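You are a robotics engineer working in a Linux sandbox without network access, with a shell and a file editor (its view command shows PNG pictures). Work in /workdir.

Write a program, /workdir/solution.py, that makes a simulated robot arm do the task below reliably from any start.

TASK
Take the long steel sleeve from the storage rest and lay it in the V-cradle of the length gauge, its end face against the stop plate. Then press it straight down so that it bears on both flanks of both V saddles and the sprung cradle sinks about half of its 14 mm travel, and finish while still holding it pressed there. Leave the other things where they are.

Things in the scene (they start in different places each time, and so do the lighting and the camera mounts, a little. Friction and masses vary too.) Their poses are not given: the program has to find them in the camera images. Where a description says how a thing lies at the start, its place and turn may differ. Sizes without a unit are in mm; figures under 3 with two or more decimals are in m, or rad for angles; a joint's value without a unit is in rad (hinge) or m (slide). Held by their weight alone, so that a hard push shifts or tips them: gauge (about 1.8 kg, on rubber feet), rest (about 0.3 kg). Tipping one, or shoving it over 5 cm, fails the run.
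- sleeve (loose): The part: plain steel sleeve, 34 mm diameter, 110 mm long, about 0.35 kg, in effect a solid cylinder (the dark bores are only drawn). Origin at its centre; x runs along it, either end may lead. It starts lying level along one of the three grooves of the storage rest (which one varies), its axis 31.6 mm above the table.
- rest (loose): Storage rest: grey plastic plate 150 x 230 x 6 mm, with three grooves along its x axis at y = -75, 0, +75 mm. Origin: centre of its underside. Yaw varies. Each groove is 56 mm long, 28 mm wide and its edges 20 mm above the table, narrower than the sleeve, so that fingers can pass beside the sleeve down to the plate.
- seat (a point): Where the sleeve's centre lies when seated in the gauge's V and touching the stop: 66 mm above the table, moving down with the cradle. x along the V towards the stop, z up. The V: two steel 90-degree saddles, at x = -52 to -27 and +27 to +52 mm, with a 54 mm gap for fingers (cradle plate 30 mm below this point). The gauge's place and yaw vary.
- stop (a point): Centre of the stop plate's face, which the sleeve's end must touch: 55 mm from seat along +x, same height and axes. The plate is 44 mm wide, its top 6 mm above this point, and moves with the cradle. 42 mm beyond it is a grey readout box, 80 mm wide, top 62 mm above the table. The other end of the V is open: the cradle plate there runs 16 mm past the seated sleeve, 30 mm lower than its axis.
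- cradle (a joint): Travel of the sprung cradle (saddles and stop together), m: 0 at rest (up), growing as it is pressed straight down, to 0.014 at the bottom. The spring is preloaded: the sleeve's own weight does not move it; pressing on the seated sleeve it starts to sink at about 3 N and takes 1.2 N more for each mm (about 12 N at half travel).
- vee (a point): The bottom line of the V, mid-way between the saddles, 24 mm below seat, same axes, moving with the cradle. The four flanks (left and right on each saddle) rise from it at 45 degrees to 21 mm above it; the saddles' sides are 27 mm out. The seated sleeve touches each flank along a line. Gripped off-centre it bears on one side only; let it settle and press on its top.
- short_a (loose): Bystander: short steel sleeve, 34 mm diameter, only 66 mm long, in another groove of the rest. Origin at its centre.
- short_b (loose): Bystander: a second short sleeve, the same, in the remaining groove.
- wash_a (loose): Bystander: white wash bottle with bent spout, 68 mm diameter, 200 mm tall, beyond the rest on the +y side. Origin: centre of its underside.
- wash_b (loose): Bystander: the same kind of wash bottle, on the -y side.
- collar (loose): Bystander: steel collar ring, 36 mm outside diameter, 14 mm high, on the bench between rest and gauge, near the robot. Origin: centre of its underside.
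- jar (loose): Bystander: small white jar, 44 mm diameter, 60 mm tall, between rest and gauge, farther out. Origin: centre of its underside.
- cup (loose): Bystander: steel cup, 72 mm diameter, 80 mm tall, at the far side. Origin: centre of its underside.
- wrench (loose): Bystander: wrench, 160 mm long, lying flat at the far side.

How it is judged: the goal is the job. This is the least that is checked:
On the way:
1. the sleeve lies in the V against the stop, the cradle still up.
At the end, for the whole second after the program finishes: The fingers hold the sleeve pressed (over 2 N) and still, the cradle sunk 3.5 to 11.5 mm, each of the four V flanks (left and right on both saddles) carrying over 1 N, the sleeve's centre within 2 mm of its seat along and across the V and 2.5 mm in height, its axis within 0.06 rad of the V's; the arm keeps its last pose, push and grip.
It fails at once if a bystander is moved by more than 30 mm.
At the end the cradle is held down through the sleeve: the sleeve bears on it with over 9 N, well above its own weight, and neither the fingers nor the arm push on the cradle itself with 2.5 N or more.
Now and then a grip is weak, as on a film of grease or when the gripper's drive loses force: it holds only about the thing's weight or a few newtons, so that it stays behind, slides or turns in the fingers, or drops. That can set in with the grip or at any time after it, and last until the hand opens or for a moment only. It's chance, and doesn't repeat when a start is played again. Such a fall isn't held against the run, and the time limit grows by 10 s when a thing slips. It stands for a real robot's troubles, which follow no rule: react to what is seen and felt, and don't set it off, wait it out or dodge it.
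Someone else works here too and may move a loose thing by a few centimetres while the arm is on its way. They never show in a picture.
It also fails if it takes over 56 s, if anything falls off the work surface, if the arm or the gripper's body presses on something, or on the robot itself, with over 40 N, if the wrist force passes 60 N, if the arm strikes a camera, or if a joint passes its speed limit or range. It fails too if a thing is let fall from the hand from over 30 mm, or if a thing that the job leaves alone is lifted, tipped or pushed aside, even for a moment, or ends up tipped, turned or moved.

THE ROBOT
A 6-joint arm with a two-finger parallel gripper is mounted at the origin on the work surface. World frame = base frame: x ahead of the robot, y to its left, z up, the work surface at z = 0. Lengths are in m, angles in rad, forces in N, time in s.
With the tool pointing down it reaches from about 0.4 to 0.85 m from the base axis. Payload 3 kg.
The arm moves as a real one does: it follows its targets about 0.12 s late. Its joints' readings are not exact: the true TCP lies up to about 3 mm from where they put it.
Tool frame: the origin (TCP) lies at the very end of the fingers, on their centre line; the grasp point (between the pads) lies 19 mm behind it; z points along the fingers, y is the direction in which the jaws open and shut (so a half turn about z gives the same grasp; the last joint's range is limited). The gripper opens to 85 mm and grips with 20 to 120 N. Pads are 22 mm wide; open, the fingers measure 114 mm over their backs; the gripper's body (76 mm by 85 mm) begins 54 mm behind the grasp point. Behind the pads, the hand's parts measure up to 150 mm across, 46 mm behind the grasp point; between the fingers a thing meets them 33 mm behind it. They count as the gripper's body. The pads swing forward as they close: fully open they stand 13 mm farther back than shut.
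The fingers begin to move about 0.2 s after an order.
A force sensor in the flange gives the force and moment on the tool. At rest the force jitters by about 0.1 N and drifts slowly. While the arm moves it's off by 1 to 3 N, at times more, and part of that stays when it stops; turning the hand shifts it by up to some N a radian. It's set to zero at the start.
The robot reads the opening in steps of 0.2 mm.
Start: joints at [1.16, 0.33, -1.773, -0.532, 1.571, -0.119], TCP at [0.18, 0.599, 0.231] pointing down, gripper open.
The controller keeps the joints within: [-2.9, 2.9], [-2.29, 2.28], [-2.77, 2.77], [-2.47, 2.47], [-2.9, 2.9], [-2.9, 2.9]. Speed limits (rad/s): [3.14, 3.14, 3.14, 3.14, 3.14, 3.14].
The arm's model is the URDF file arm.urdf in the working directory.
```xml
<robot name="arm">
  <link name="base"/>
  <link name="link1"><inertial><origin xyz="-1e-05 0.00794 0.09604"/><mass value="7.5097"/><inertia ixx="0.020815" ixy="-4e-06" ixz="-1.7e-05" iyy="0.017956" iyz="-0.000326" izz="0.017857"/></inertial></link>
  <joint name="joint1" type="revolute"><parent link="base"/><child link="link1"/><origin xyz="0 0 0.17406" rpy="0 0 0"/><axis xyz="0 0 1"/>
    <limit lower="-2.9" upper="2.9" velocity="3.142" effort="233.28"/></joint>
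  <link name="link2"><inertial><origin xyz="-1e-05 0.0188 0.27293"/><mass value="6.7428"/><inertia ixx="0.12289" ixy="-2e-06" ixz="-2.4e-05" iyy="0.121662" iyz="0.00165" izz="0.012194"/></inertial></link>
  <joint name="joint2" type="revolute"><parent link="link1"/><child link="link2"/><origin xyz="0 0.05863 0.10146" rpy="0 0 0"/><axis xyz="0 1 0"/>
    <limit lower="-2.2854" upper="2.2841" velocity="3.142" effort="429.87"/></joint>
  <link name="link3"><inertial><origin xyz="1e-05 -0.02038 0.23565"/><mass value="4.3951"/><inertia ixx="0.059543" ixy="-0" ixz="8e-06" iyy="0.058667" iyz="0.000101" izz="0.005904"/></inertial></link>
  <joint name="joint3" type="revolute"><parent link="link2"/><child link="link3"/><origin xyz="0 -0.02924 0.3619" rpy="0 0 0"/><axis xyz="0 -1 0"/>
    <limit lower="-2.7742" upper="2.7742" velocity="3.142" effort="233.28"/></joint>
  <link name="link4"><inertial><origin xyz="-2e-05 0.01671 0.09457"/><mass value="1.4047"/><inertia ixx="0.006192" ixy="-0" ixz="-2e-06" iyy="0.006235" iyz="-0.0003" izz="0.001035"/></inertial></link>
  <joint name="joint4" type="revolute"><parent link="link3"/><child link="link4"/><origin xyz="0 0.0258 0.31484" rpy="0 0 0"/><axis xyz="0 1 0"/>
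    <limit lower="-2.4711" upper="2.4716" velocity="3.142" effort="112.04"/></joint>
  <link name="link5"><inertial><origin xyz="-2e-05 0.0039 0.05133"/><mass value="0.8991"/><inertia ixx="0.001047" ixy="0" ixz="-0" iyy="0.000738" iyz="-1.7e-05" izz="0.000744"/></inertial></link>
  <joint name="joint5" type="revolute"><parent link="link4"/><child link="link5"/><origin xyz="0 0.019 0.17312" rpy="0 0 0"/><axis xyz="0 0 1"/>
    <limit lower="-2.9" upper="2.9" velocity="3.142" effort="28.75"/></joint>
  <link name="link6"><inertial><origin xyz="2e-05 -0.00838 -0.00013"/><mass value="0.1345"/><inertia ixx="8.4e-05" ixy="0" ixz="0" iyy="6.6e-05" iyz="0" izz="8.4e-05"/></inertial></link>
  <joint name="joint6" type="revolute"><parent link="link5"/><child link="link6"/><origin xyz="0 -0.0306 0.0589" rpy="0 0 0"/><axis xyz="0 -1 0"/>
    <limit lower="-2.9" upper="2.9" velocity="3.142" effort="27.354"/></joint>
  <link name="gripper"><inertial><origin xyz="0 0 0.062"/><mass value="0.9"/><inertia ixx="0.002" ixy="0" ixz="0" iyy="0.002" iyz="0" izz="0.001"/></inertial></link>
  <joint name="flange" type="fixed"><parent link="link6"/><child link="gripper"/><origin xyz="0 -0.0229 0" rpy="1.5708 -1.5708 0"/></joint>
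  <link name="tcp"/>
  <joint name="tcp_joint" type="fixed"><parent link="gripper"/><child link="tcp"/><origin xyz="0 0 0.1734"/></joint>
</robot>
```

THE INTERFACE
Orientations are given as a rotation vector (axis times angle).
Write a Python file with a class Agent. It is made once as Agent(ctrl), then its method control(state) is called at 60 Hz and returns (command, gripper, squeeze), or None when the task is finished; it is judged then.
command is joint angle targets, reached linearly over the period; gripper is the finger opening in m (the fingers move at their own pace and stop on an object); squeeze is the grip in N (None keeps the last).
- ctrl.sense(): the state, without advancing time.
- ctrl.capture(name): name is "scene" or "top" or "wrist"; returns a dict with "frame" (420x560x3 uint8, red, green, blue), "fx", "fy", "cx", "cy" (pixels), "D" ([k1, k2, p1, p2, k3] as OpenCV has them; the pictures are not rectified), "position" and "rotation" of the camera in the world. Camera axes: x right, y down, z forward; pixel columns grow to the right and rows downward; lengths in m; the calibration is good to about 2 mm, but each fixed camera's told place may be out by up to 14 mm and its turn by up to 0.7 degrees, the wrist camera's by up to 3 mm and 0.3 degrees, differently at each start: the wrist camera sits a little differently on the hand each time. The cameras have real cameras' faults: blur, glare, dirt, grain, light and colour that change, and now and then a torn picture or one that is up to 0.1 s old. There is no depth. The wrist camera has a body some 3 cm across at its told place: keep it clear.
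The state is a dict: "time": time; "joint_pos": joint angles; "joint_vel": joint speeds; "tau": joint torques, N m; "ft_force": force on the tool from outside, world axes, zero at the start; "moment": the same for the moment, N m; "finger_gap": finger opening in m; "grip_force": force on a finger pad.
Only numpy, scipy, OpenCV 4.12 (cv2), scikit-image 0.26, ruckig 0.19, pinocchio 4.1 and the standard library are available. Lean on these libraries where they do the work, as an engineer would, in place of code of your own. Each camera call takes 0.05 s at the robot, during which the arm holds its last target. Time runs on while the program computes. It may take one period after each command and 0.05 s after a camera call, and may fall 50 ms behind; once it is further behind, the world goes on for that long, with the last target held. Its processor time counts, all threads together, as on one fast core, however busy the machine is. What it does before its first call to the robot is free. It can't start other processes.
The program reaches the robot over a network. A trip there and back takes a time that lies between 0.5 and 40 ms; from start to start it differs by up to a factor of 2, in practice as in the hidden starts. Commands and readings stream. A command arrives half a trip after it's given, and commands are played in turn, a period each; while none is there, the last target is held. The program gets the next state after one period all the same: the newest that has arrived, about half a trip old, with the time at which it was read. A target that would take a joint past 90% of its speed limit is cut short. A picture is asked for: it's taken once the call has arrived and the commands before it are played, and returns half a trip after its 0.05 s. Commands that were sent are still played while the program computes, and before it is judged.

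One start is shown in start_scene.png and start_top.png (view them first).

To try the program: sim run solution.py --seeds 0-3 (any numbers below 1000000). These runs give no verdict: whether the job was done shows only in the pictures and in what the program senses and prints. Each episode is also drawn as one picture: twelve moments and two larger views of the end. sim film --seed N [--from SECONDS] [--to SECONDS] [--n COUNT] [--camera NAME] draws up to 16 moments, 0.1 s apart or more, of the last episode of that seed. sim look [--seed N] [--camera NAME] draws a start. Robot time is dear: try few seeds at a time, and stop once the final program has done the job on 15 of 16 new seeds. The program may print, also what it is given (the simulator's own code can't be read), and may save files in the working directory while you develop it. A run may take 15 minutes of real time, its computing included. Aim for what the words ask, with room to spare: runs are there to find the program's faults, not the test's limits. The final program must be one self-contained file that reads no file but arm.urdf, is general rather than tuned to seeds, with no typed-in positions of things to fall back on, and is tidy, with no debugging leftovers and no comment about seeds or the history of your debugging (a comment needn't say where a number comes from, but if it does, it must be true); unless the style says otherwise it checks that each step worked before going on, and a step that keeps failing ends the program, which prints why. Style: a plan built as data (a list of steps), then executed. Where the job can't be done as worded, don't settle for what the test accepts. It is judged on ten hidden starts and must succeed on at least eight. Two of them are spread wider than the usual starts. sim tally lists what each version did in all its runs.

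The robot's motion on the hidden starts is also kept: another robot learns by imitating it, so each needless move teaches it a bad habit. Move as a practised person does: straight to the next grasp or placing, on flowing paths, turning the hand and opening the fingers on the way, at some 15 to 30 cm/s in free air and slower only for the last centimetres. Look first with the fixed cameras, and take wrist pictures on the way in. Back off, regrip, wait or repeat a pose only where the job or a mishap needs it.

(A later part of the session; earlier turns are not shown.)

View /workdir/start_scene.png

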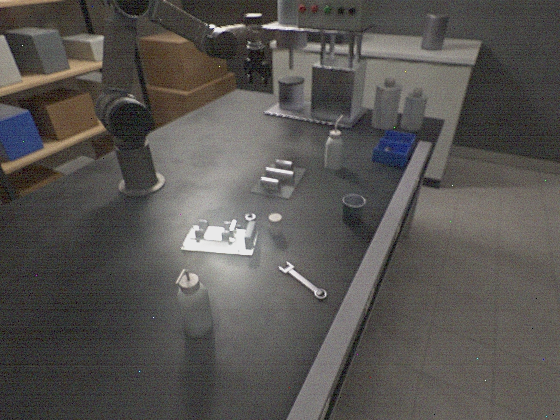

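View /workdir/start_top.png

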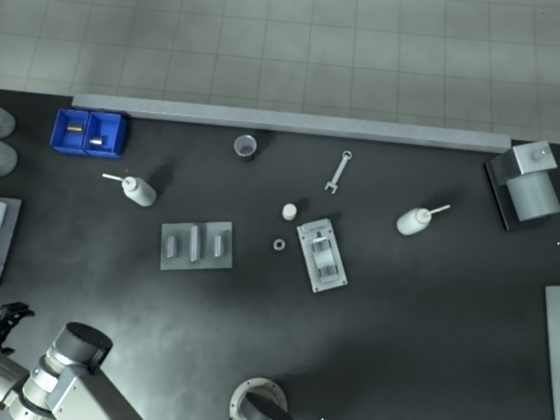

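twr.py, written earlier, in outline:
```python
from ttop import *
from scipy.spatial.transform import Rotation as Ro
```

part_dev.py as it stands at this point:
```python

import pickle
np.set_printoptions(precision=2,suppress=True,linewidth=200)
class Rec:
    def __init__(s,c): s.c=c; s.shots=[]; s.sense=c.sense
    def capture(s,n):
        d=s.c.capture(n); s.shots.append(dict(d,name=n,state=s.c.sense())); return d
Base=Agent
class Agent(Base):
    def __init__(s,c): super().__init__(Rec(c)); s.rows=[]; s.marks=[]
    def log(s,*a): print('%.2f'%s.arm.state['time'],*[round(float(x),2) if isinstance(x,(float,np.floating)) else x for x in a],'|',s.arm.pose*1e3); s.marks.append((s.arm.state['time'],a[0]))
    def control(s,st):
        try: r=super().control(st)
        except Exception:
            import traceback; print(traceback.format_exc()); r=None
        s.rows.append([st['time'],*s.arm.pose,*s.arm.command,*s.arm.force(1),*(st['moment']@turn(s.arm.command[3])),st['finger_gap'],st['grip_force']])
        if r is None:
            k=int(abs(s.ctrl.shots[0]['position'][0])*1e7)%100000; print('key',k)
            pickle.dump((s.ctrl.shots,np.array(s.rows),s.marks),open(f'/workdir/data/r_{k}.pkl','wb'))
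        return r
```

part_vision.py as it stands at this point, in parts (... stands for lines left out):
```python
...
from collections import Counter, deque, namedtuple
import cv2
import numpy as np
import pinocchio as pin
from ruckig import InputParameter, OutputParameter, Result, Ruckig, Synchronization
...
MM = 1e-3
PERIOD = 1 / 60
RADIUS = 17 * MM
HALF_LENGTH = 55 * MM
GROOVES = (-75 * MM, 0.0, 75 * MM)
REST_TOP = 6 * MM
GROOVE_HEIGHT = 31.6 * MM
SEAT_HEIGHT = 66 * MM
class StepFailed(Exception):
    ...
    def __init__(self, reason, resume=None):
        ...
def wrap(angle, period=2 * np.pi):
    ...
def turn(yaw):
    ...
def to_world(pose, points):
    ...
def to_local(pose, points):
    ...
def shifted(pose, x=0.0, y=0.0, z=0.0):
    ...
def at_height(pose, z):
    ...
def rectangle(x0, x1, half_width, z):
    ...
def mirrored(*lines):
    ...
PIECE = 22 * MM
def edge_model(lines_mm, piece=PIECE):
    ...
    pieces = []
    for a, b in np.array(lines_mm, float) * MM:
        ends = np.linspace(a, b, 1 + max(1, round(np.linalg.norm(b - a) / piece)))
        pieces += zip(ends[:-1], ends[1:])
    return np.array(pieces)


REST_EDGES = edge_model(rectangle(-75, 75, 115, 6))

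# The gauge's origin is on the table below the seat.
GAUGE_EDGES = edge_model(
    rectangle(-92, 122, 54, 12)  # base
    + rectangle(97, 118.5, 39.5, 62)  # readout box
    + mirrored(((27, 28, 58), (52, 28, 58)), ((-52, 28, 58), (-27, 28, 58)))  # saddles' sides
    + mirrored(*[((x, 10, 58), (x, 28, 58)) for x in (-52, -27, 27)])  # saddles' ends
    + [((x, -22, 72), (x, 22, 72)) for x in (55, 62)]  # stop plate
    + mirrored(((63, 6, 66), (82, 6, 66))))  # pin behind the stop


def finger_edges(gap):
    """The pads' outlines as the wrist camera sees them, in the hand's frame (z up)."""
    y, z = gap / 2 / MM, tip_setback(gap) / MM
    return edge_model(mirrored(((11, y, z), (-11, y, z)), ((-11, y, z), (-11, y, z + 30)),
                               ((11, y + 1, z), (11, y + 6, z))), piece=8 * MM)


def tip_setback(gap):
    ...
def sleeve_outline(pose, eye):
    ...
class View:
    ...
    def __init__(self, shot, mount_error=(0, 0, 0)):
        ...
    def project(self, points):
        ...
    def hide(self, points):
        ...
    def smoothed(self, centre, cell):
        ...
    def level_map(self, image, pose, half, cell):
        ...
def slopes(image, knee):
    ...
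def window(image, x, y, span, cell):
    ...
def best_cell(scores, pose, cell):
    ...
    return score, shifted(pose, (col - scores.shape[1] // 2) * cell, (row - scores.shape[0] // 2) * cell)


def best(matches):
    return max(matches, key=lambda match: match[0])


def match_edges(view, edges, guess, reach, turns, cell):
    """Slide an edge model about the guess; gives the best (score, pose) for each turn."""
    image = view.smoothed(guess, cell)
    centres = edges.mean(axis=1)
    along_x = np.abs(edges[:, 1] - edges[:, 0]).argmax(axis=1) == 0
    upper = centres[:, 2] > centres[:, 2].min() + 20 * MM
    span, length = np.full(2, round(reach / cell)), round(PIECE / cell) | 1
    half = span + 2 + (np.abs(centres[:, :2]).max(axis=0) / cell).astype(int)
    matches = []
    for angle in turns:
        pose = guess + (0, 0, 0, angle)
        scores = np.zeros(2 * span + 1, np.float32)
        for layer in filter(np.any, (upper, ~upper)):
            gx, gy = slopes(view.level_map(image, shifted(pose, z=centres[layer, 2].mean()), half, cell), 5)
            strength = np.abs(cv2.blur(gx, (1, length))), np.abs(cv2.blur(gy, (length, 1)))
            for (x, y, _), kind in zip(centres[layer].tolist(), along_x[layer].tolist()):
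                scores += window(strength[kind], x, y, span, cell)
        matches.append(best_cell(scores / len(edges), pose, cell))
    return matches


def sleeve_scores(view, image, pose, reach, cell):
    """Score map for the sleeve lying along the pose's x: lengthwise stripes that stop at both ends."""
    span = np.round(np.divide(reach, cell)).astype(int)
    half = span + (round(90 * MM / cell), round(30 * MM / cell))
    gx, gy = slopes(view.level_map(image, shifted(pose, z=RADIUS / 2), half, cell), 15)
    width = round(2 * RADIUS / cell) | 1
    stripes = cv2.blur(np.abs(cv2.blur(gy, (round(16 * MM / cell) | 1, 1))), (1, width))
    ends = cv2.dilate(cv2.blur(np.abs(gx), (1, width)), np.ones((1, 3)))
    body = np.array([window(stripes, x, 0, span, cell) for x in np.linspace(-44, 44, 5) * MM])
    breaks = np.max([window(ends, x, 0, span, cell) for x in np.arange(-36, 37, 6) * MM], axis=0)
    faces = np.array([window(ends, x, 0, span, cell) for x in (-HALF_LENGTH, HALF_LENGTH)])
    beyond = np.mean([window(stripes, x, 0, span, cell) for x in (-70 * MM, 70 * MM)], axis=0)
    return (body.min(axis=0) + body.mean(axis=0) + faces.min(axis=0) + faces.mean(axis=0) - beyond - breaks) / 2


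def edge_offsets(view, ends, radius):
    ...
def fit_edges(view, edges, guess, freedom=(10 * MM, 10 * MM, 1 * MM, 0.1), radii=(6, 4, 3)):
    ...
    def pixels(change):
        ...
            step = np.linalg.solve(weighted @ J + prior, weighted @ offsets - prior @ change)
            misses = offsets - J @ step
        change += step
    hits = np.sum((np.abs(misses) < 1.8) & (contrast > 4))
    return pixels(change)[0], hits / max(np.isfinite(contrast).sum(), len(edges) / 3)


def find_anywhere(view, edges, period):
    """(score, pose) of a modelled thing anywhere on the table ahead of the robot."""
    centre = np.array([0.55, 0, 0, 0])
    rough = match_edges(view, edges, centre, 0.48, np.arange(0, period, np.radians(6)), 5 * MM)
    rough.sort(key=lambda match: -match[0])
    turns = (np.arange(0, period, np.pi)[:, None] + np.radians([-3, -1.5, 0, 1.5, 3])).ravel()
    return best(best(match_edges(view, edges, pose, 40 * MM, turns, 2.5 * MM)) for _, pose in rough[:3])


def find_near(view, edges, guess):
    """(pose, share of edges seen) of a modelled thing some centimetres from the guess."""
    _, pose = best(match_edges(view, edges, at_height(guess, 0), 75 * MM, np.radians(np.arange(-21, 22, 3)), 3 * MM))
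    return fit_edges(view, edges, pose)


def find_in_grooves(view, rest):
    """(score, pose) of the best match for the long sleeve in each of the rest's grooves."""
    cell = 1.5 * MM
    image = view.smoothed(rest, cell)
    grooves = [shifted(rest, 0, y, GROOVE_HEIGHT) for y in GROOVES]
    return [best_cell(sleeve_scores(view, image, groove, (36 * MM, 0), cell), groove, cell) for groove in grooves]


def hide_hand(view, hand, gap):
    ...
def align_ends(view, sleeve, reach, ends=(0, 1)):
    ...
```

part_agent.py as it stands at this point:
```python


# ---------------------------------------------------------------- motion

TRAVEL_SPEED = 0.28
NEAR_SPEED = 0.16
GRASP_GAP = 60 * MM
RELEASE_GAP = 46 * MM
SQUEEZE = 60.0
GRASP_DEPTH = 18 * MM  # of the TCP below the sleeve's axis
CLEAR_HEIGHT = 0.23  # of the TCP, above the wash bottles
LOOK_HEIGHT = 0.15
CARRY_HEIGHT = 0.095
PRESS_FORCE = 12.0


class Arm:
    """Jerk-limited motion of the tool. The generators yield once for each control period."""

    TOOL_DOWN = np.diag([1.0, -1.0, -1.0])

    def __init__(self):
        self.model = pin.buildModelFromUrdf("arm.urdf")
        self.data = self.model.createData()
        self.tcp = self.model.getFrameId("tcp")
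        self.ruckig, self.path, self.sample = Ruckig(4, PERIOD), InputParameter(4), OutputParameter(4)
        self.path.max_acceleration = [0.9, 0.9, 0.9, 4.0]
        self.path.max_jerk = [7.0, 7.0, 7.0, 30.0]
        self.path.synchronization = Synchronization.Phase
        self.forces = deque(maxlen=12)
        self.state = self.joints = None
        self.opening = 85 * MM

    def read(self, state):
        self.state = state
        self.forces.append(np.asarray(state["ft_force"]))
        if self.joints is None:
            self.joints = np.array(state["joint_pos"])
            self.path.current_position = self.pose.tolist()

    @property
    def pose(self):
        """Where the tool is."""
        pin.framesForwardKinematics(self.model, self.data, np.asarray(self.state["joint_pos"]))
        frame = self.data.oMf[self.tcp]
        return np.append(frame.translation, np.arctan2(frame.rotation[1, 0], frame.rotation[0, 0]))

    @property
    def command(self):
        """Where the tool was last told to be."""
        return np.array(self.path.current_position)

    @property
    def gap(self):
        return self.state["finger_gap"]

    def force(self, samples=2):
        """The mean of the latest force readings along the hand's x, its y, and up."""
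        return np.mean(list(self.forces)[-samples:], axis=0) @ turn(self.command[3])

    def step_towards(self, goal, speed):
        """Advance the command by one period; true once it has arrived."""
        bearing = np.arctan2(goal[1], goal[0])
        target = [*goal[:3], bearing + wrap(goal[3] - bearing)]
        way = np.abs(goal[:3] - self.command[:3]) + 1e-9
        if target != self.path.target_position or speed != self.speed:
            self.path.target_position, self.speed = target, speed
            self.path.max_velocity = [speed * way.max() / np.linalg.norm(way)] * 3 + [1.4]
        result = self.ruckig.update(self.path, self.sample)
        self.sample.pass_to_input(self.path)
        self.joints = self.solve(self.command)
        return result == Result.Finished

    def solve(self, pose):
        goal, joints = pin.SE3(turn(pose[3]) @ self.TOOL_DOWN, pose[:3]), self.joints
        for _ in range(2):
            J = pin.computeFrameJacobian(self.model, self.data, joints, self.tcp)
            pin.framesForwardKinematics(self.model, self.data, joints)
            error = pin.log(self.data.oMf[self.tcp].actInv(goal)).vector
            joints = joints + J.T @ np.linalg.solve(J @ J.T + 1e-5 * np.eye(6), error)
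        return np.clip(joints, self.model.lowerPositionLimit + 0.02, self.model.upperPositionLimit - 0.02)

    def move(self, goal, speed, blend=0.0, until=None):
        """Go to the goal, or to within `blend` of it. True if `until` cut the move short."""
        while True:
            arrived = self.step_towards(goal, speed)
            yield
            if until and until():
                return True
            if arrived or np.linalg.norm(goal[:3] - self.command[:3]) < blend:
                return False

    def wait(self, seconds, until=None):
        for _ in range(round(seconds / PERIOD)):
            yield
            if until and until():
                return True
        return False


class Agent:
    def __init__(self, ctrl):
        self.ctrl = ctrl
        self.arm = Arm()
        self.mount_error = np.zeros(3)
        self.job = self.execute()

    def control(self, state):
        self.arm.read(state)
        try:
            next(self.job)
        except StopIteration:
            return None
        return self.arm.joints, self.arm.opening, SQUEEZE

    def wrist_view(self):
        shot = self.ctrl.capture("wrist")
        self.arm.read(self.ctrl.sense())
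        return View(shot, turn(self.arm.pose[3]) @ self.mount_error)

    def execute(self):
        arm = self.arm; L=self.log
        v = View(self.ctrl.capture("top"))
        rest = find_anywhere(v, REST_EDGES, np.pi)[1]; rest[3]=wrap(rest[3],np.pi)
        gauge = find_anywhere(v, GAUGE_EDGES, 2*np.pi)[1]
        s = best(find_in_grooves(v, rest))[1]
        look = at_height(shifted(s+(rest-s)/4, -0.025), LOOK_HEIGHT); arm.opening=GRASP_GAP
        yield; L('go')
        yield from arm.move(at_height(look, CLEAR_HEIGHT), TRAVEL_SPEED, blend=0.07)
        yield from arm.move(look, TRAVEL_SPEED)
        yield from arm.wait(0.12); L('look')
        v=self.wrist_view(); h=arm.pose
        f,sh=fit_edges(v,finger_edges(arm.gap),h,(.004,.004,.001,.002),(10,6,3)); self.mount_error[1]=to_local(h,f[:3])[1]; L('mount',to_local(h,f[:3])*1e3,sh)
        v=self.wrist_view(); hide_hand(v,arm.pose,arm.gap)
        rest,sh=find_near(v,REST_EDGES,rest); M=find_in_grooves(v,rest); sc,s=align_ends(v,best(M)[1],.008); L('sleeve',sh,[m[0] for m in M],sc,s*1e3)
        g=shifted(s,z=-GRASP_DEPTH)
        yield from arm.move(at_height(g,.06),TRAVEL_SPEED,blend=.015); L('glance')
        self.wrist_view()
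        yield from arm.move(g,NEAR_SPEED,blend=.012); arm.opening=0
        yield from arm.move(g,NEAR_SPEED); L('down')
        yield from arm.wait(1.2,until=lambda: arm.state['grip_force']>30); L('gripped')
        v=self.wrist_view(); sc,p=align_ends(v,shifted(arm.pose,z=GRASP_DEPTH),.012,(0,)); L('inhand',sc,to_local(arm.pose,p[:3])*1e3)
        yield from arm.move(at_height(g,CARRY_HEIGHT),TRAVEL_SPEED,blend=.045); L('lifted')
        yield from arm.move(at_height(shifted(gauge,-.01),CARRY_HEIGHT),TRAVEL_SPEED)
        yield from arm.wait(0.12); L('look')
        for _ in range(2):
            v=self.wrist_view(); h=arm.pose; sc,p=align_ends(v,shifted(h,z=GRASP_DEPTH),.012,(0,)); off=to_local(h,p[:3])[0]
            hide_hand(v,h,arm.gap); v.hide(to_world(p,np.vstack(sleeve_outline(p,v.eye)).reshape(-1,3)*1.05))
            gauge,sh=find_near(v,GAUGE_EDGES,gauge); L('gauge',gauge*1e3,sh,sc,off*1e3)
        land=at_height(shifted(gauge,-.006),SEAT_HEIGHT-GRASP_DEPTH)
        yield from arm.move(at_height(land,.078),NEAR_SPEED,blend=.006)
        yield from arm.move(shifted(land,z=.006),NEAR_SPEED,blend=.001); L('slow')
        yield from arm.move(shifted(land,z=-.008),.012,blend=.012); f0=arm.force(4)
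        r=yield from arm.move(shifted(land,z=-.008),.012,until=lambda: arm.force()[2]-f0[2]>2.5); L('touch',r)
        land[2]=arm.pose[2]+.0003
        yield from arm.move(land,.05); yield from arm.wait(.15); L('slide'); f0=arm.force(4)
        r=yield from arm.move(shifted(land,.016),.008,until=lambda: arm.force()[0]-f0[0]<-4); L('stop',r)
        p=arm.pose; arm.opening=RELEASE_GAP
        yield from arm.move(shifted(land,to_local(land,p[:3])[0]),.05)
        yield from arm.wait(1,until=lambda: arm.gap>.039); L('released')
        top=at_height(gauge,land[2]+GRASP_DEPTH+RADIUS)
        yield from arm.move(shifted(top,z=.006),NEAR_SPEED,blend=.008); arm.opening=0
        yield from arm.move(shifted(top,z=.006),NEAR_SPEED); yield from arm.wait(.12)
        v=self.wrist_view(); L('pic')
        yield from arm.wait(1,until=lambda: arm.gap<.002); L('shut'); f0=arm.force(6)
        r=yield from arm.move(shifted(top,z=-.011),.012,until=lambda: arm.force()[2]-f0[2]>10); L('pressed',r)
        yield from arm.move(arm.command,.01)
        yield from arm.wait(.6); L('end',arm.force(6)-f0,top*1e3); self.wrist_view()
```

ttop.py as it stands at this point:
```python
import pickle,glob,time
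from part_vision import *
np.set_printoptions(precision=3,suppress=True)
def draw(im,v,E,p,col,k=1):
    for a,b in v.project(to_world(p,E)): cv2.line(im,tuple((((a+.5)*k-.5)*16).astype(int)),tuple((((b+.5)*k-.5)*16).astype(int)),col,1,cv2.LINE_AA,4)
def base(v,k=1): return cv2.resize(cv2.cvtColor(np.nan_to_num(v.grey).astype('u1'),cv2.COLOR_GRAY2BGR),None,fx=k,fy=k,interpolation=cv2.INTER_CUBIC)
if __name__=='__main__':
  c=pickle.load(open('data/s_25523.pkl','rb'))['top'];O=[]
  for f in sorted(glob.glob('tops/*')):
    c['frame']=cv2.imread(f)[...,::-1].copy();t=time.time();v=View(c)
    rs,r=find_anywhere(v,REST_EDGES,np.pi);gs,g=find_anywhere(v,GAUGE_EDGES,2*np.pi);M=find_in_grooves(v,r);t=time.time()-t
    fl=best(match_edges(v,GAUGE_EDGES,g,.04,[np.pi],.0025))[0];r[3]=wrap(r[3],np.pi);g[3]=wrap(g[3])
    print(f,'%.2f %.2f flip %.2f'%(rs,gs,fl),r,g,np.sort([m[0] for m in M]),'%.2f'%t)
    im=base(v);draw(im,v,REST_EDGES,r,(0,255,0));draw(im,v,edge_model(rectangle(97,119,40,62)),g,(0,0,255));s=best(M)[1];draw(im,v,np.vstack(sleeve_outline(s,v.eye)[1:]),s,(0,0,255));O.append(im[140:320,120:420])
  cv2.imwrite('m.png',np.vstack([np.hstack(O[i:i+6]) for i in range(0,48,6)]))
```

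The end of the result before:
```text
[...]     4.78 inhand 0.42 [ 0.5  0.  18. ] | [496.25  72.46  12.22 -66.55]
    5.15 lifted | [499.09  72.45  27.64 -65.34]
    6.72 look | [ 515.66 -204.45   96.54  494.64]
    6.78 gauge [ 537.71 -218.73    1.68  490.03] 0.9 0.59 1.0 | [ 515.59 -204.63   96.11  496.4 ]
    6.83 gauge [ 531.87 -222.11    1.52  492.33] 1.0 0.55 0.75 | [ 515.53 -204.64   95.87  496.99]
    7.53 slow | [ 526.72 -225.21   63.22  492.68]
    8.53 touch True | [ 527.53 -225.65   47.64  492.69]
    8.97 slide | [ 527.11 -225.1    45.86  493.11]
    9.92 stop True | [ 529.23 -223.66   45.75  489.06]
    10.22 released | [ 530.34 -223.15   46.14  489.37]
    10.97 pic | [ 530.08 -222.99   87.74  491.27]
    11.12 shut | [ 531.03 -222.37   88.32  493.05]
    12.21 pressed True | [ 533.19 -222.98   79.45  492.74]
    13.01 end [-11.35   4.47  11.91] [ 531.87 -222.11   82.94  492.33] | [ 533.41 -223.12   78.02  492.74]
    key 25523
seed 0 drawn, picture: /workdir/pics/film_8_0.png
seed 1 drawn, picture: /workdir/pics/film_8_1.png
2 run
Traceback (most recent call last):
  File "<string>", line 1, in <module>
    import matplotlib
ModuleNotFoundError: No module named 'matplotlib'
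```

```bash
cd /workdir; cat > show.py <<'E'
import pickle,sys,numpy as np,cv2
I=[]
for k in sys.argv[1:]:
    for s in pickle.load(open(f'data/r_{k}.pkl','rb'))[0][1:]:
        im=s['frame'][...,::-1].copy();cv2.putText(im,'%s %.2f'%(k,s['state']['time']),(5,20),0,.6,(0,255,255),2);I.append(im)
while len(I)%4:I.append(I[0]*0)
cv2.imwrite('m.png',np.vstack([np.hstack(I[i:i+4]) for i in range(0,len(I),4)]))
E
cat > plot.py <<'E'
import pickle,sys,numpy as np,cv2
_,R,M=pickle.load(open(f'data/r_{sys.argv[1]}.pkl','rb'))
t0,t1=(map(float,sys.argv[2:4])) if len(sys.argv)>2 else (0,R[-1,0]);R=R[(R[:,0]>=t0)&(R[:,0]<=t1)]
def loc(d): c,s=np.cos(R[:,8]),np.sin(R[:,8]);return np.c_[c*d[:,0]+s*d[:,1],-s*d[:,0]+c*d[:,1],d[:,2]]*1e3
P=[('pos-last',np.c_[loc(R[:,1:4]-R[-1,1:4]),loc(R[:,5:8]-R[-1,1:4])]),('meas-cmd',np.clip(loc(R[:,1:4]-R[:,5:8]),-8,8)),('F',R[:,9:12]),('M',R[:,12:15]),('gap,grip',R[:,15:17]*[1e3,1])]
W,H=1600,230;O=[]
for n,Y in P:
    im=np.full((H,W,3),255,'u1');lo,hi=Y.min(),Y.max()+1e-6;X=lambda t:(60+(t-t0)/(t1-t0)*(W-70));V=lambda y:H-10-(y-lo)/(hi-lo)*(H-25)
    st=10**np.floor(np.log10((hi-lo)/2));st*=5 if (hi-lo)/st>14 else 2 if (hi-lo)/st>8 else 1
    for y in np.arange(np.ceil(lo/st)*st,hi,st): cv2.line(im,(60,int(V(y))),(W,int(V(y))),(220,)*3);cv2.putText(im,'%g'%round(y,3),(2,int(V(y))+4),0,.4,(0,0,0))
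    for t in np.arange(np.ceil(t0),t1): cv2.putText(im,'%g'%t,(int(X(t)),H-2),0,.4,(0,0,0))
    for i,(t,m) in enumerate(M): cv2.line(im,(int(X(t)),0),(int(X(t)),H),(200,)*3);cv2.putText(im,m if n=='M' else '',(int(X(t)),12+12*(i%3)),0,.4,(0,0,0))
    for y,c in zip(Y.T,[(0,0,255),(0,150,0),(255,0,0),(170,170,255),(140,220,140),(255,190,170)]): cv2.polylines(im,[np.c_[X(R[:,0]),V(y)].astype('i4')],False,c,1,cv2.LINE_AA)
    cv2.putText(im,n,(65,40),0,.5,(0,0,0));O.append(im)
cv2.imwrite(f'p_{sys.argv[1]}.png',np.vstack(O))
E
python show.py 99525 25523; python plot.py 99525; python plot.py 25523 7.6 13
```

View /workdir/m.png

View /workdir/p_99525.png

View /workdir/p_25523.png

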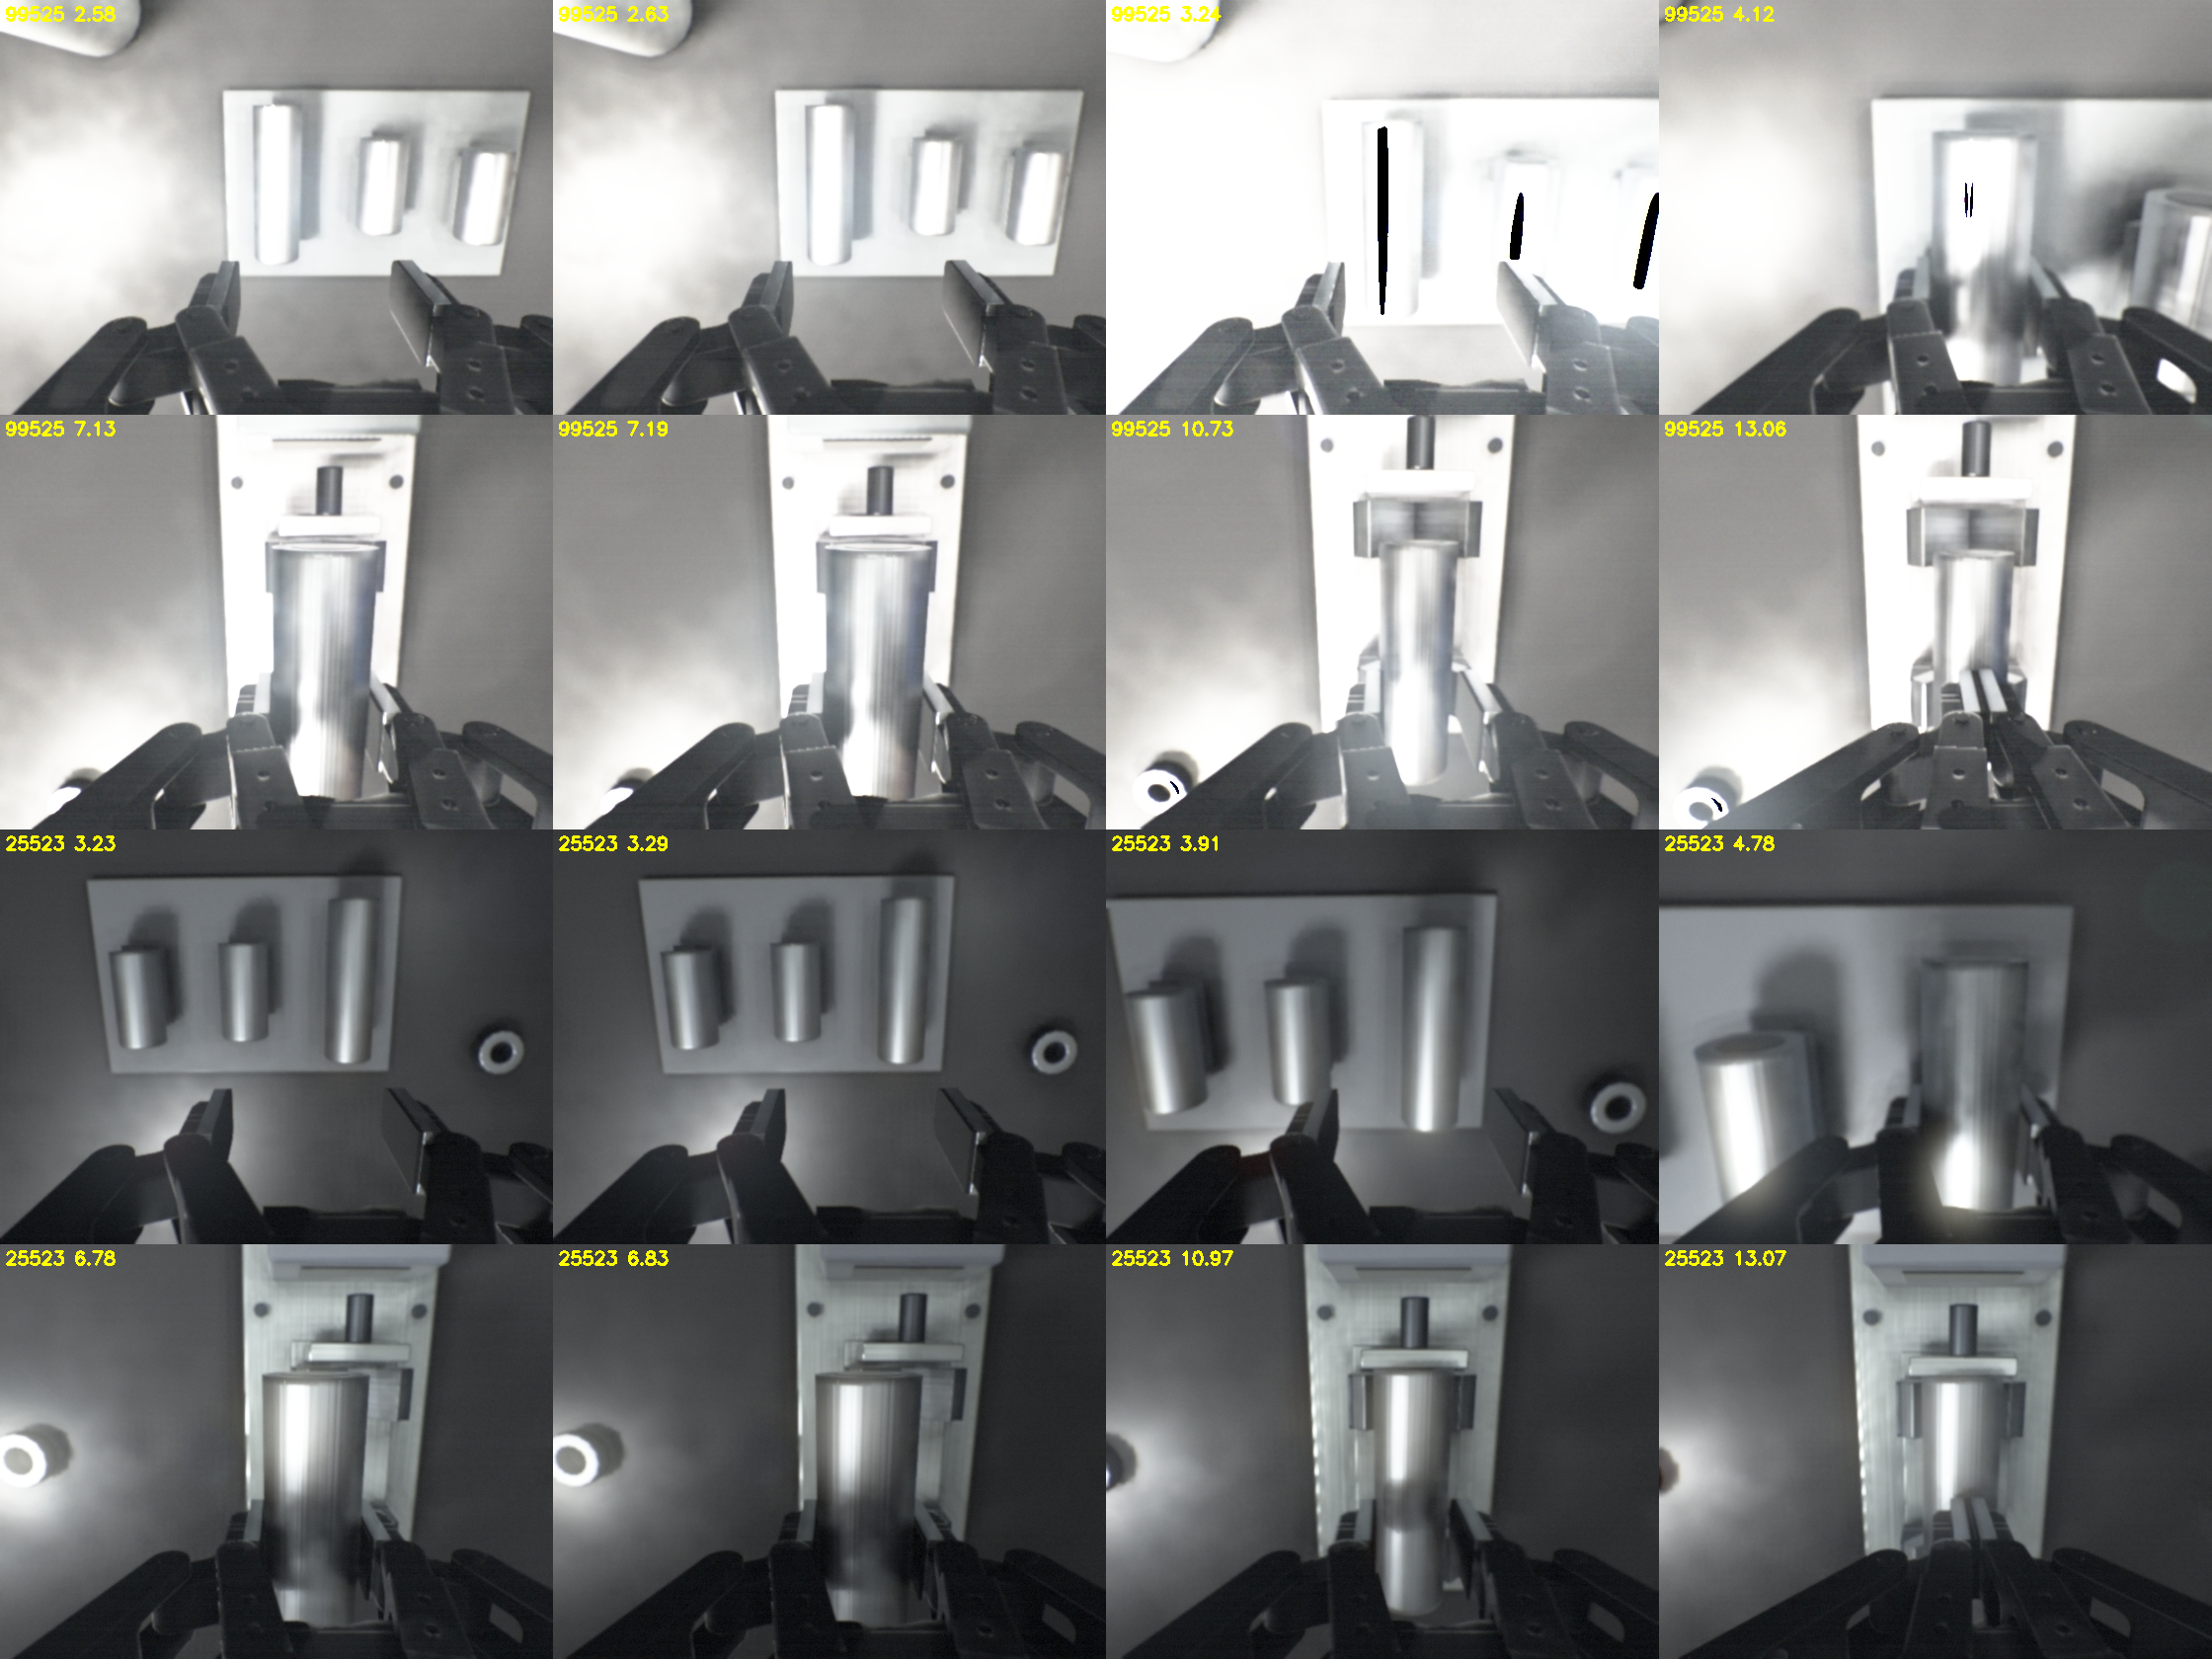

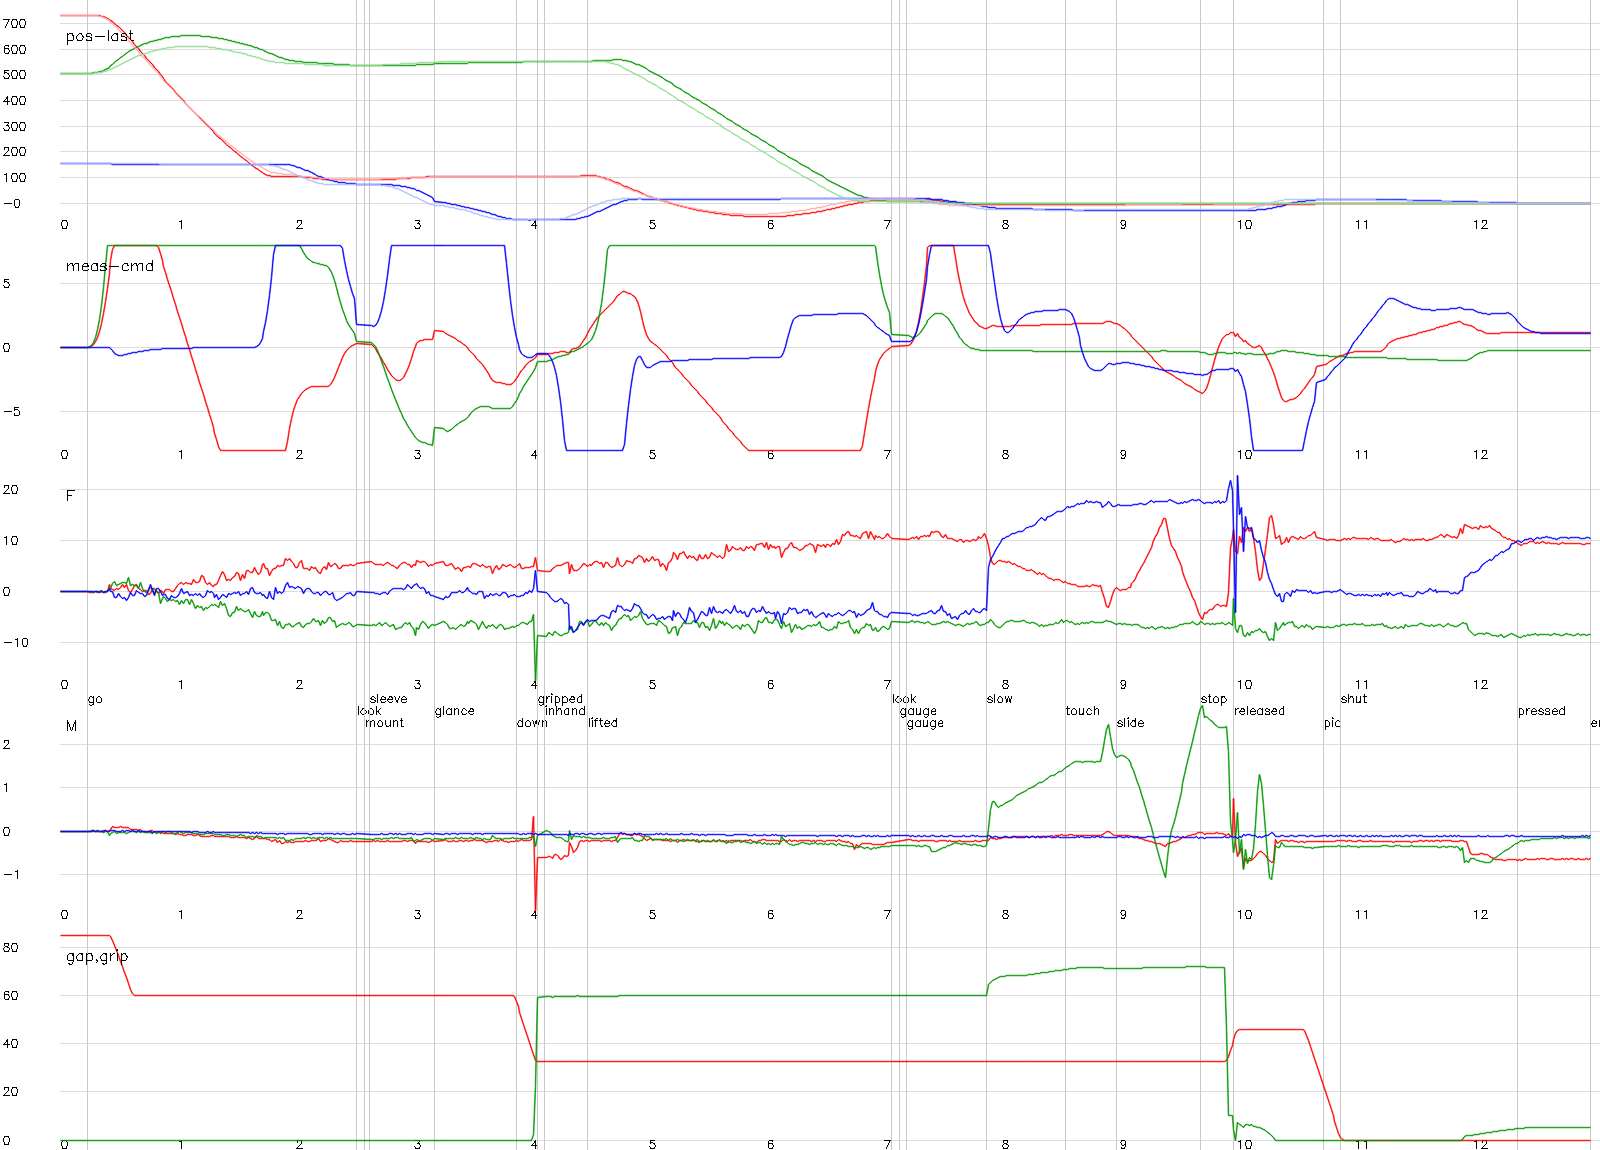

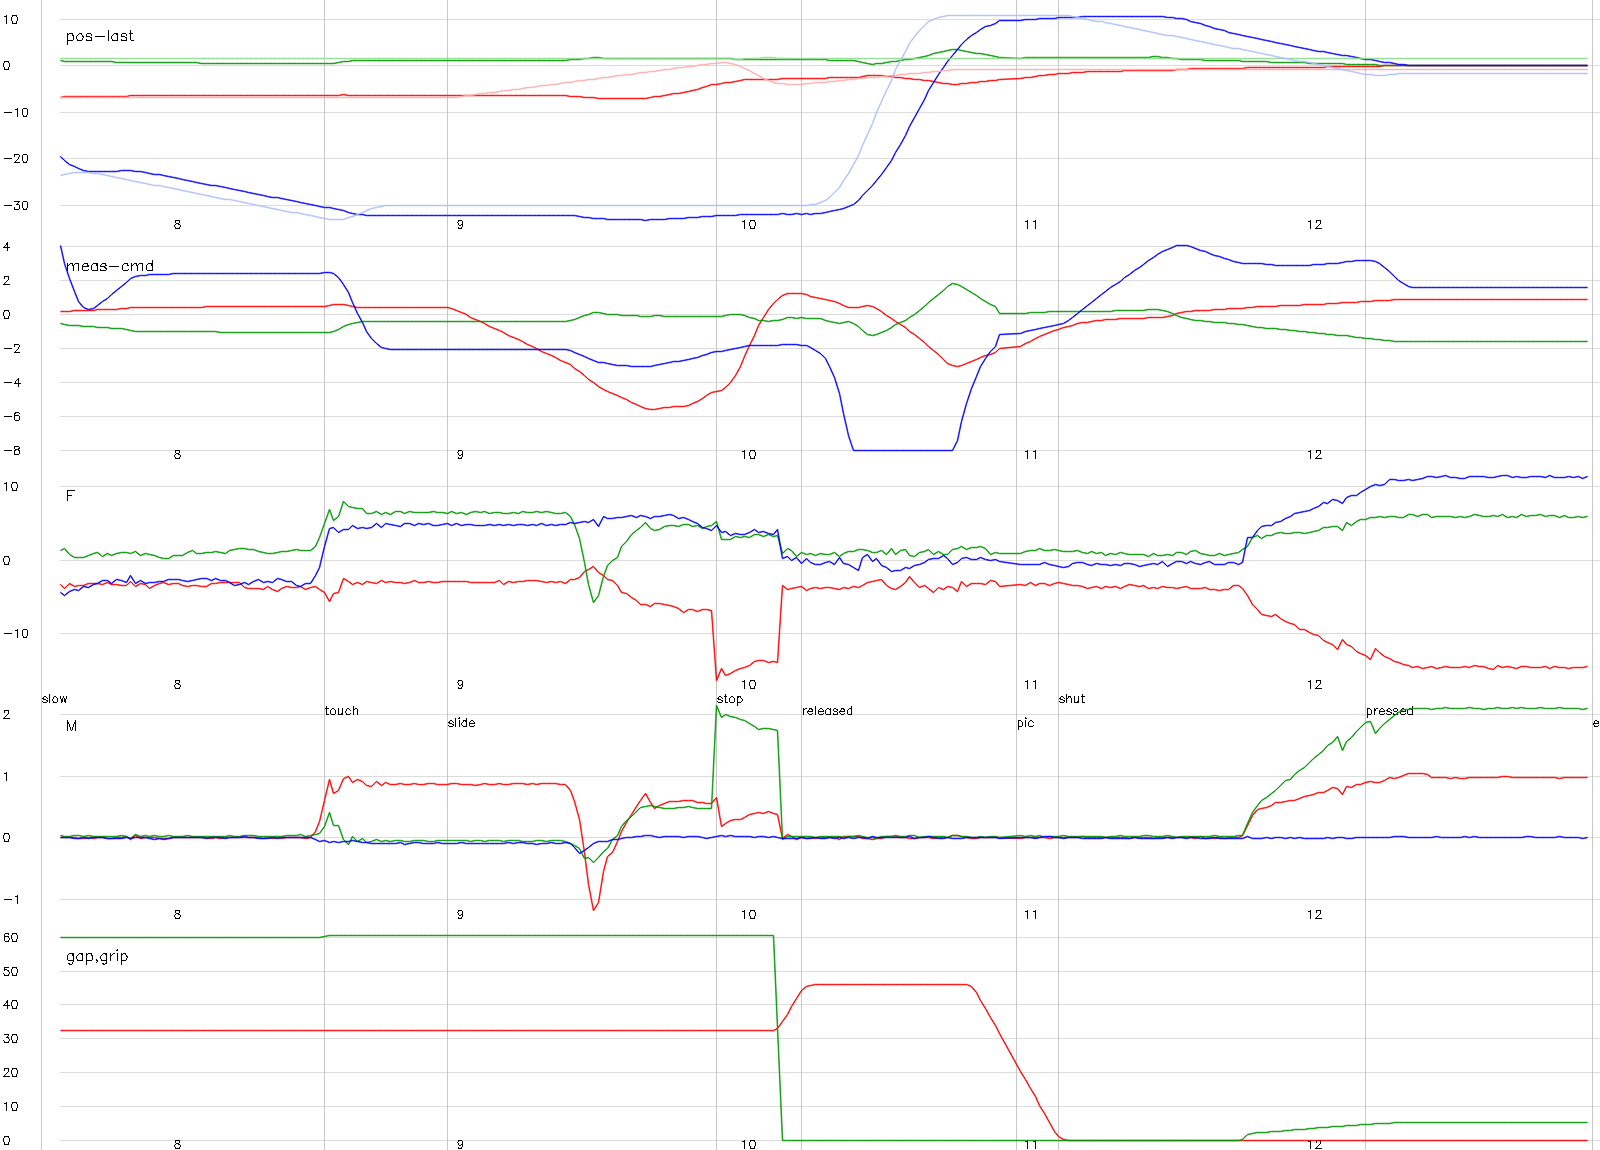

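```bash
cd /workdir; python - <<'E'
s=open('part_vision.py').read()
a=s.index("REST_EDGES =");b=s.index("def finger_edges")
s=s[:a]+'''# What a thing looks like from above: straight edges, dark spots, and the turn after which it repeats.
Model = namedtuple("Model", "edges spots period")

REST = Model(edge_model(rectangle(-75, 75, 115, 6)), np.empty((0, 3)), np.pi)

# The gauge's origin is on the table below the seat.
GAUGE = Model(
    edge_model(
        mirrored(((-92, 54, 12), (122, 54, 12)), ((-92, 0, 12), (-92, 54, 12)), ((122, 34, 12), (122, 54, 12)))  # base
        + rectangle(97, 118.5, 39.5, 62)  # readout box
        + mirrored(((27, 28, 58), (52, 28, 58)), ((-52, 28, 58), (-27, 28, 58)))  # saddles' sides
        + mirrored(*[((x, 10, 58), (x, 28, 58)) for x in (-52, -27, 27)])  # saddles' ends
        + [((x, -22, 72), (x, 22, 72)) for x in (55, 62)]  # stop plate
        + mirrored(((63, 6, 66), (82, 6, 66))) + [((82, -5, 70), (82, 5, 70))]),  # pin behind the stop
    np.array(mirrored((82, 45, 14), (-85, 45, 14))) * MM,  # screws in the base
    2 * np.pi)


'''+s[b:]
a=s.index("def match_edges");b=s.index("def sleeve_scores")
s=s[:a]+'''def dark_spots(level, cell):
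    """How much darker each cell is than the darkest of the ring 6 mm around it, from 0 to 1."""
    r = round(6 * MM / cell)
    ring = cv2.circle(np.zeros((2 * r + 1,) * 2, np.uint8), (r, r), r, 1)
    depth = np.maximum(cv2.patchNaNs(cv2.erode(level, ring) - level), 0)
    return depth / (depth + 15)


def match_model(view, model, guess, reach, turns, cell):
    """Slide a model about the guess; gives the best (score, pose) for each turn."""
    image = view.smoothed(guess, cell)
    centres = model.edges.mean(axis=1)
    along_x = np.abs(model.edges[:, 1] - model.edges[:, 0]).argmax(axis=1) == 0
    lower = centres[:, 2] < 30 * MM
    span, length = np.full(2, round(reach / cell)), round(PIECE / cell) | 1
    half = span + 2 + (np.abs(centres[:, :2]).max(axis=0) / cell).astype(int)
    matches = []
    for angle in turns:
        pose = guess + (0, 0, 0, angle)
        scores = np.zeros(2 * span + 1, np.float32)
        for layer in filter(np.any, (lower, ~lower)):
            level = view.level_map(image, shifted(pose, z=centres[layer, 2].mean()), half, cell)
            gx, gy = slopes(level, 5)
            # An edge that is out of sight counts for less than one seen, but more than one missing.
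            unseen = np.float32(0.35) * np.isnan(level)
            strength = [np.abs(cv2.blur(g, size)) + cv2.blur(unseen, size)
                        for g, size in ((gx, (1, length)), (gy, (length, 1)))]
            for (x, y, _), kind in zip(centres[layer].tolist(), along_x[layer].tolist()):
                scores += window(strength[kind], x, y, span, cell)
            if layer is lower and len(model.spots):
                spots = 3 * dark_spots(level, cell)
                scores += sum(window(spots, x, y, span, cell) for x, y, _ in model.spots)
        matches.append(best_cell(scores / len(centres), pose, cell))
    return matches


'''+s[b:]
a=s.index("def find_anywhere");b=s.index("def find_in_grooves")
s=s[:a]+'''def find_anywhere(view, model):
    """(score, pose) of a modelled thing anywhere on the table ahead of the robot."""
    centre = np.array([0.55, 0, 0, -np.pi / 2])
    rough = match_model(view, model, centre, 0.48, np.arange(0, model.period, np.radians(6)), 5 * MM)
    rough.sort(key=lambda match: -match[0])
    turns = (np.arange(0, model.period, np.pi)[:, None] + np.radians([-3, -1.5, 0, 1.5, 3])).ravel()
    return best(best(match_model(view, model, pose, 40 * MM, turns, 2.5 * MM)) for _, pose in rough[:3])


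def find_near(view, model, guess):
    """(pose, share of edges seen) of a modelled thing some centimetres from the guess."""
    turns = np.radians(np.arange(-21, 22, 3))
    _, pose = best(match_model(view, model, at_height(guess, 0), 75 * MM, turns, 3 * MM))
    return fit_edges(view, model.edges, pose)


'''+s[b:]
open('part_vision.py','w').write(s)
s=open('part_agent.py').read()
s=s.replace("REST_EDGES, np.pi","REST").replace("GAUGE_EDGES, 2*np.pi","GAUGE").replace("_EDGES","")
s=s.replace("self.path.synchronization = Synchronization.Phase","level, free = Synchronization.Phase, Synchronization.No\n        self.path.per_dof_synchronization = [level, level, free, level]")
s=s.replace("at_height(shifted(gauge,-.01),CARRY_HEIGHT)","at_height(shifted(gauge,.01),.115)")
s=s.replace("""way = np.abs(goal[:3] - self.command[:3])""","way = np.abs(goal[:2] - self.command[:2])").replace("* 3 + [1.4]","* 2 + [speed, 1.4]")
open('part_agent.py','w').write(s)
s=open('part_dev.py').read()
s=s.replace("st['grip_force']])","st['grip_force'],*st['joint_pos'],*(s.arm.joints if r is None else r[0]),*s.arm.joints,*st['tau']])")
open('part_dev.py','w').write(s)
s=open('ttop.py').read()
s=s.replace("REST_EDGES,np.pi","REST").replace("GAUGE_EDGES,2*np.pi","GAUGE").replace("match_edges(v,GAUGE_EDGES","match_model(v,GAUGE").replace("REST_EDGES","REST.edges")
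open('ttop.py','w').write(s)
E
python ttop.py | awk '{print $3-$5}' | sort -n | head -5 | xargs
cat > tg.py <<'E'
from twr import *
for k in (99525,25523):
  S=pickle.load(open(f'data/r_{k}.pkl','rb'))[0];g=find_anywhere(View(S[0]),GAUGE)[1]
  for c in S[5:]:
    v=View(c);h=hand(c);hide_hand(v,h,c['state']['finger_gap']);p=shifted(h,z=.018)
    if c['state']['grip_force']>30:v.hide(to_world(p,np.vstack(sleeve_outline(p,v.eye)).reshape(-1,3)*1.05))
    p,s=find_near(v,GAUGE,g);print(k,p*1e3,s)
E
python tg.py; mkdir -p old; cp data/r_* old/
cat part_vision.py part_agent.py part_dev.py > dev.py; sim run dev.py --seeds 2-3
```

```text
0.08 0.1 0.1 0.1 0.12
99525 [ 469.042 -259.398    2.136 -542.864] 0.9166666666666666
99525 [ 469.098 -259.377    2.057 -542.372] 0.9166666666666666
99525 [ 470.071 -260.152    2.459 -542.962] 0.9523809523809523
99525 [ 469.71  -260.11     2.015 -534.601] 0.9545454545454546
25523 [ 531.125 -220.301    1.674 6775.601] 1.0
25523 [ 531.065 -220.387    1.593 6775.469] 1.0
25523 [ 532.167 -219.83     1.751 6773.117] 0.8461538461538461
25523 [ 532.415 -219.816    1.408 6775.499] 1.0
seed 2: ran (14.76 s, 0.27 s of it while the program computed)
  peaks (forces smoothed over 0.04 s; joint_speed as a share of its limit): {'wrist_N': 16.51, 'joint_speed': 0.21}; upsets: ['gauge was moved 19 mm at 6.5 s']
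  printed:
    0.34 go | [ 179.72  598.35  230.73 1278.98]
    3.02 look | [ 555.41  230.52  153.15 -312.17]
    3.09 mount [-3.35 -0.66  0.62] 0.81 | [ 555.41  230.23  152.17 -313.14]
    3.14 sleeve 1.0 [0.24541065096855164, 0.8748983144760132, 0.11609236896038055] 0.43 [ 558.88  217.17   30.24 -313.7 ] | [ 555.34  230.11  151.68 -313.47]
    3.67 glance | [ 557.48  222.89  100.07 -319.99]
    4.35 down | [ 556.24  216.7    13.89 -318.31]
    4.55 gripped | [ 556.54  216.82   10.9  -315.29]
    4.61 inhand 0.61 [ 0.75 -0.   18.  ] | [ 556.96  216.84   11.02 -315.03]
    4.97 lifted | [ 559.6   217.43   26.7  -314.  ]
    7.26 look | [ 558.68 -263.73  115.85 -444.67]
    7.33 gauge [ 547.33 -267.79    1.47 -455.44] 0.85 0.53 0.75 | [ 558.64 -263.91  115.59 -444.87]
    7.38 gauge [ 548.28 -268.2     1.24 -456.83] 0.88 0.53 0.75 | [ 558.62 -263.92  115.46 -444.87]
    8.24 slow | [ 543.61 -265.77   62.8  -456.43]
    9.32 touch True | [ 542.75 -265.51   45.65 -456.8 ]
    9.72 slide | [ 542.79 -265.84   44.44 -457.26]
    10.47 stop True | [ 545.29 -267.13   45.47 -456.81]
    10.76 released | [ 546.08 -267.67   45.99 -456.83]
    11.52 pic | [ 546.92 -268.22   85.42 -456.83]
    11.67 shut | [ 547.43 -268.55   86.21 -456.83]
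    12.62 pressed True | [ 548.87 -269.49   79.18 -458.1 ]
    13.40 end [-11.97   0.79  12.4 ] [ 548.28 -268.2    80.95 -456.83] | [ 549.05 -269.6    77.75 -458.1 ]
    key 9948
seed 3: ran (14.53 s, 0.28 s of it while the program computed)
  peaks (forces smoothed over 0.04 s; joint_speed as a share of its limit): {'wrist_N': 13.87, 'joint_speed': 0.39}; upsets: ['gauge was moved 25 mm at 5.5 s']
  printed:
    0.36 go | [ 179.72  598.35  230.73 1278.98]
    2.79 look | [ 374.44  193.89  153.17 -231.41]
    2.86 mount [-1.12 -0.11  0.4 ] 0.75 | [ 374.5   193.47  152.2  -232.94]
    2.92 sleeve 1.0 [0.814727783203125, 0.38579097390174866, 0.4124768376350403] 0.42 [ 390.38  176.54   31.5  -239.6 ] | [ 374.46  193.22  151.62 -233.73]
    3.47 glance | [ 384.57  183.34   96.71 -243.88]
    4.16 down | [ 385.62  175.55   14.92 -245.64]
    4.34 gripped | [ 388.44  176.24   13.24 -241.9 ]
    4.40 inhand 0.56 [ 1.75 -0.   18.  ] | [ 388.78  176.33   13.24 -241.25]
    4.77 lifted | [ 392.57  177.31   29.25 -239.96]
    6.73 look | [ 416.95 -214.24  115.83   77.25]
    6.79 gauge [ 390.93 -182.77    1.12 6365.  ] 0.96 0.58 2.5 | [ 416.9  -214.43  115.62   77.85]
    6.85 gauge [ 390.94 -182.68    0.57 6369.81] 0.89 0.59 2.5 | [ 416.88 -214.46  115.47   78.2 ]
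    7.77 slow | [ 385.39 -185.45   63.85   84.93]
    8.67 touch True | [ 385.11 -183.33   48.24   86.07]
    9.08 slide | [ 385.49 -183.63   47.46   86.06]
    9.95 stop True | [ 387.2  -181.66   45.9    85.38]
    10.27 released | [ 387.45 -181.4    45.54   85.4 ]
    11.03 pic | [ 389.19 -182.12   88.35   88.96]
    11.17 shut | [ 390.06 -182.37   88.93   87.33]
    12.38 pressed True | [ 392.83 -184.32   78.43   86.05]
    13.17 end [-7.21  4.09 11.64] [ 390.94 -182.68   83.54 6369.81] | [ 392.85 -184.34   76.84   86.05]
    key 30937
seed 2 drawn, picture: /workdir/pics/film_10_2.png
seed 3 drawn, picture: /workdir/pics/film_10_3.png
2 run
```

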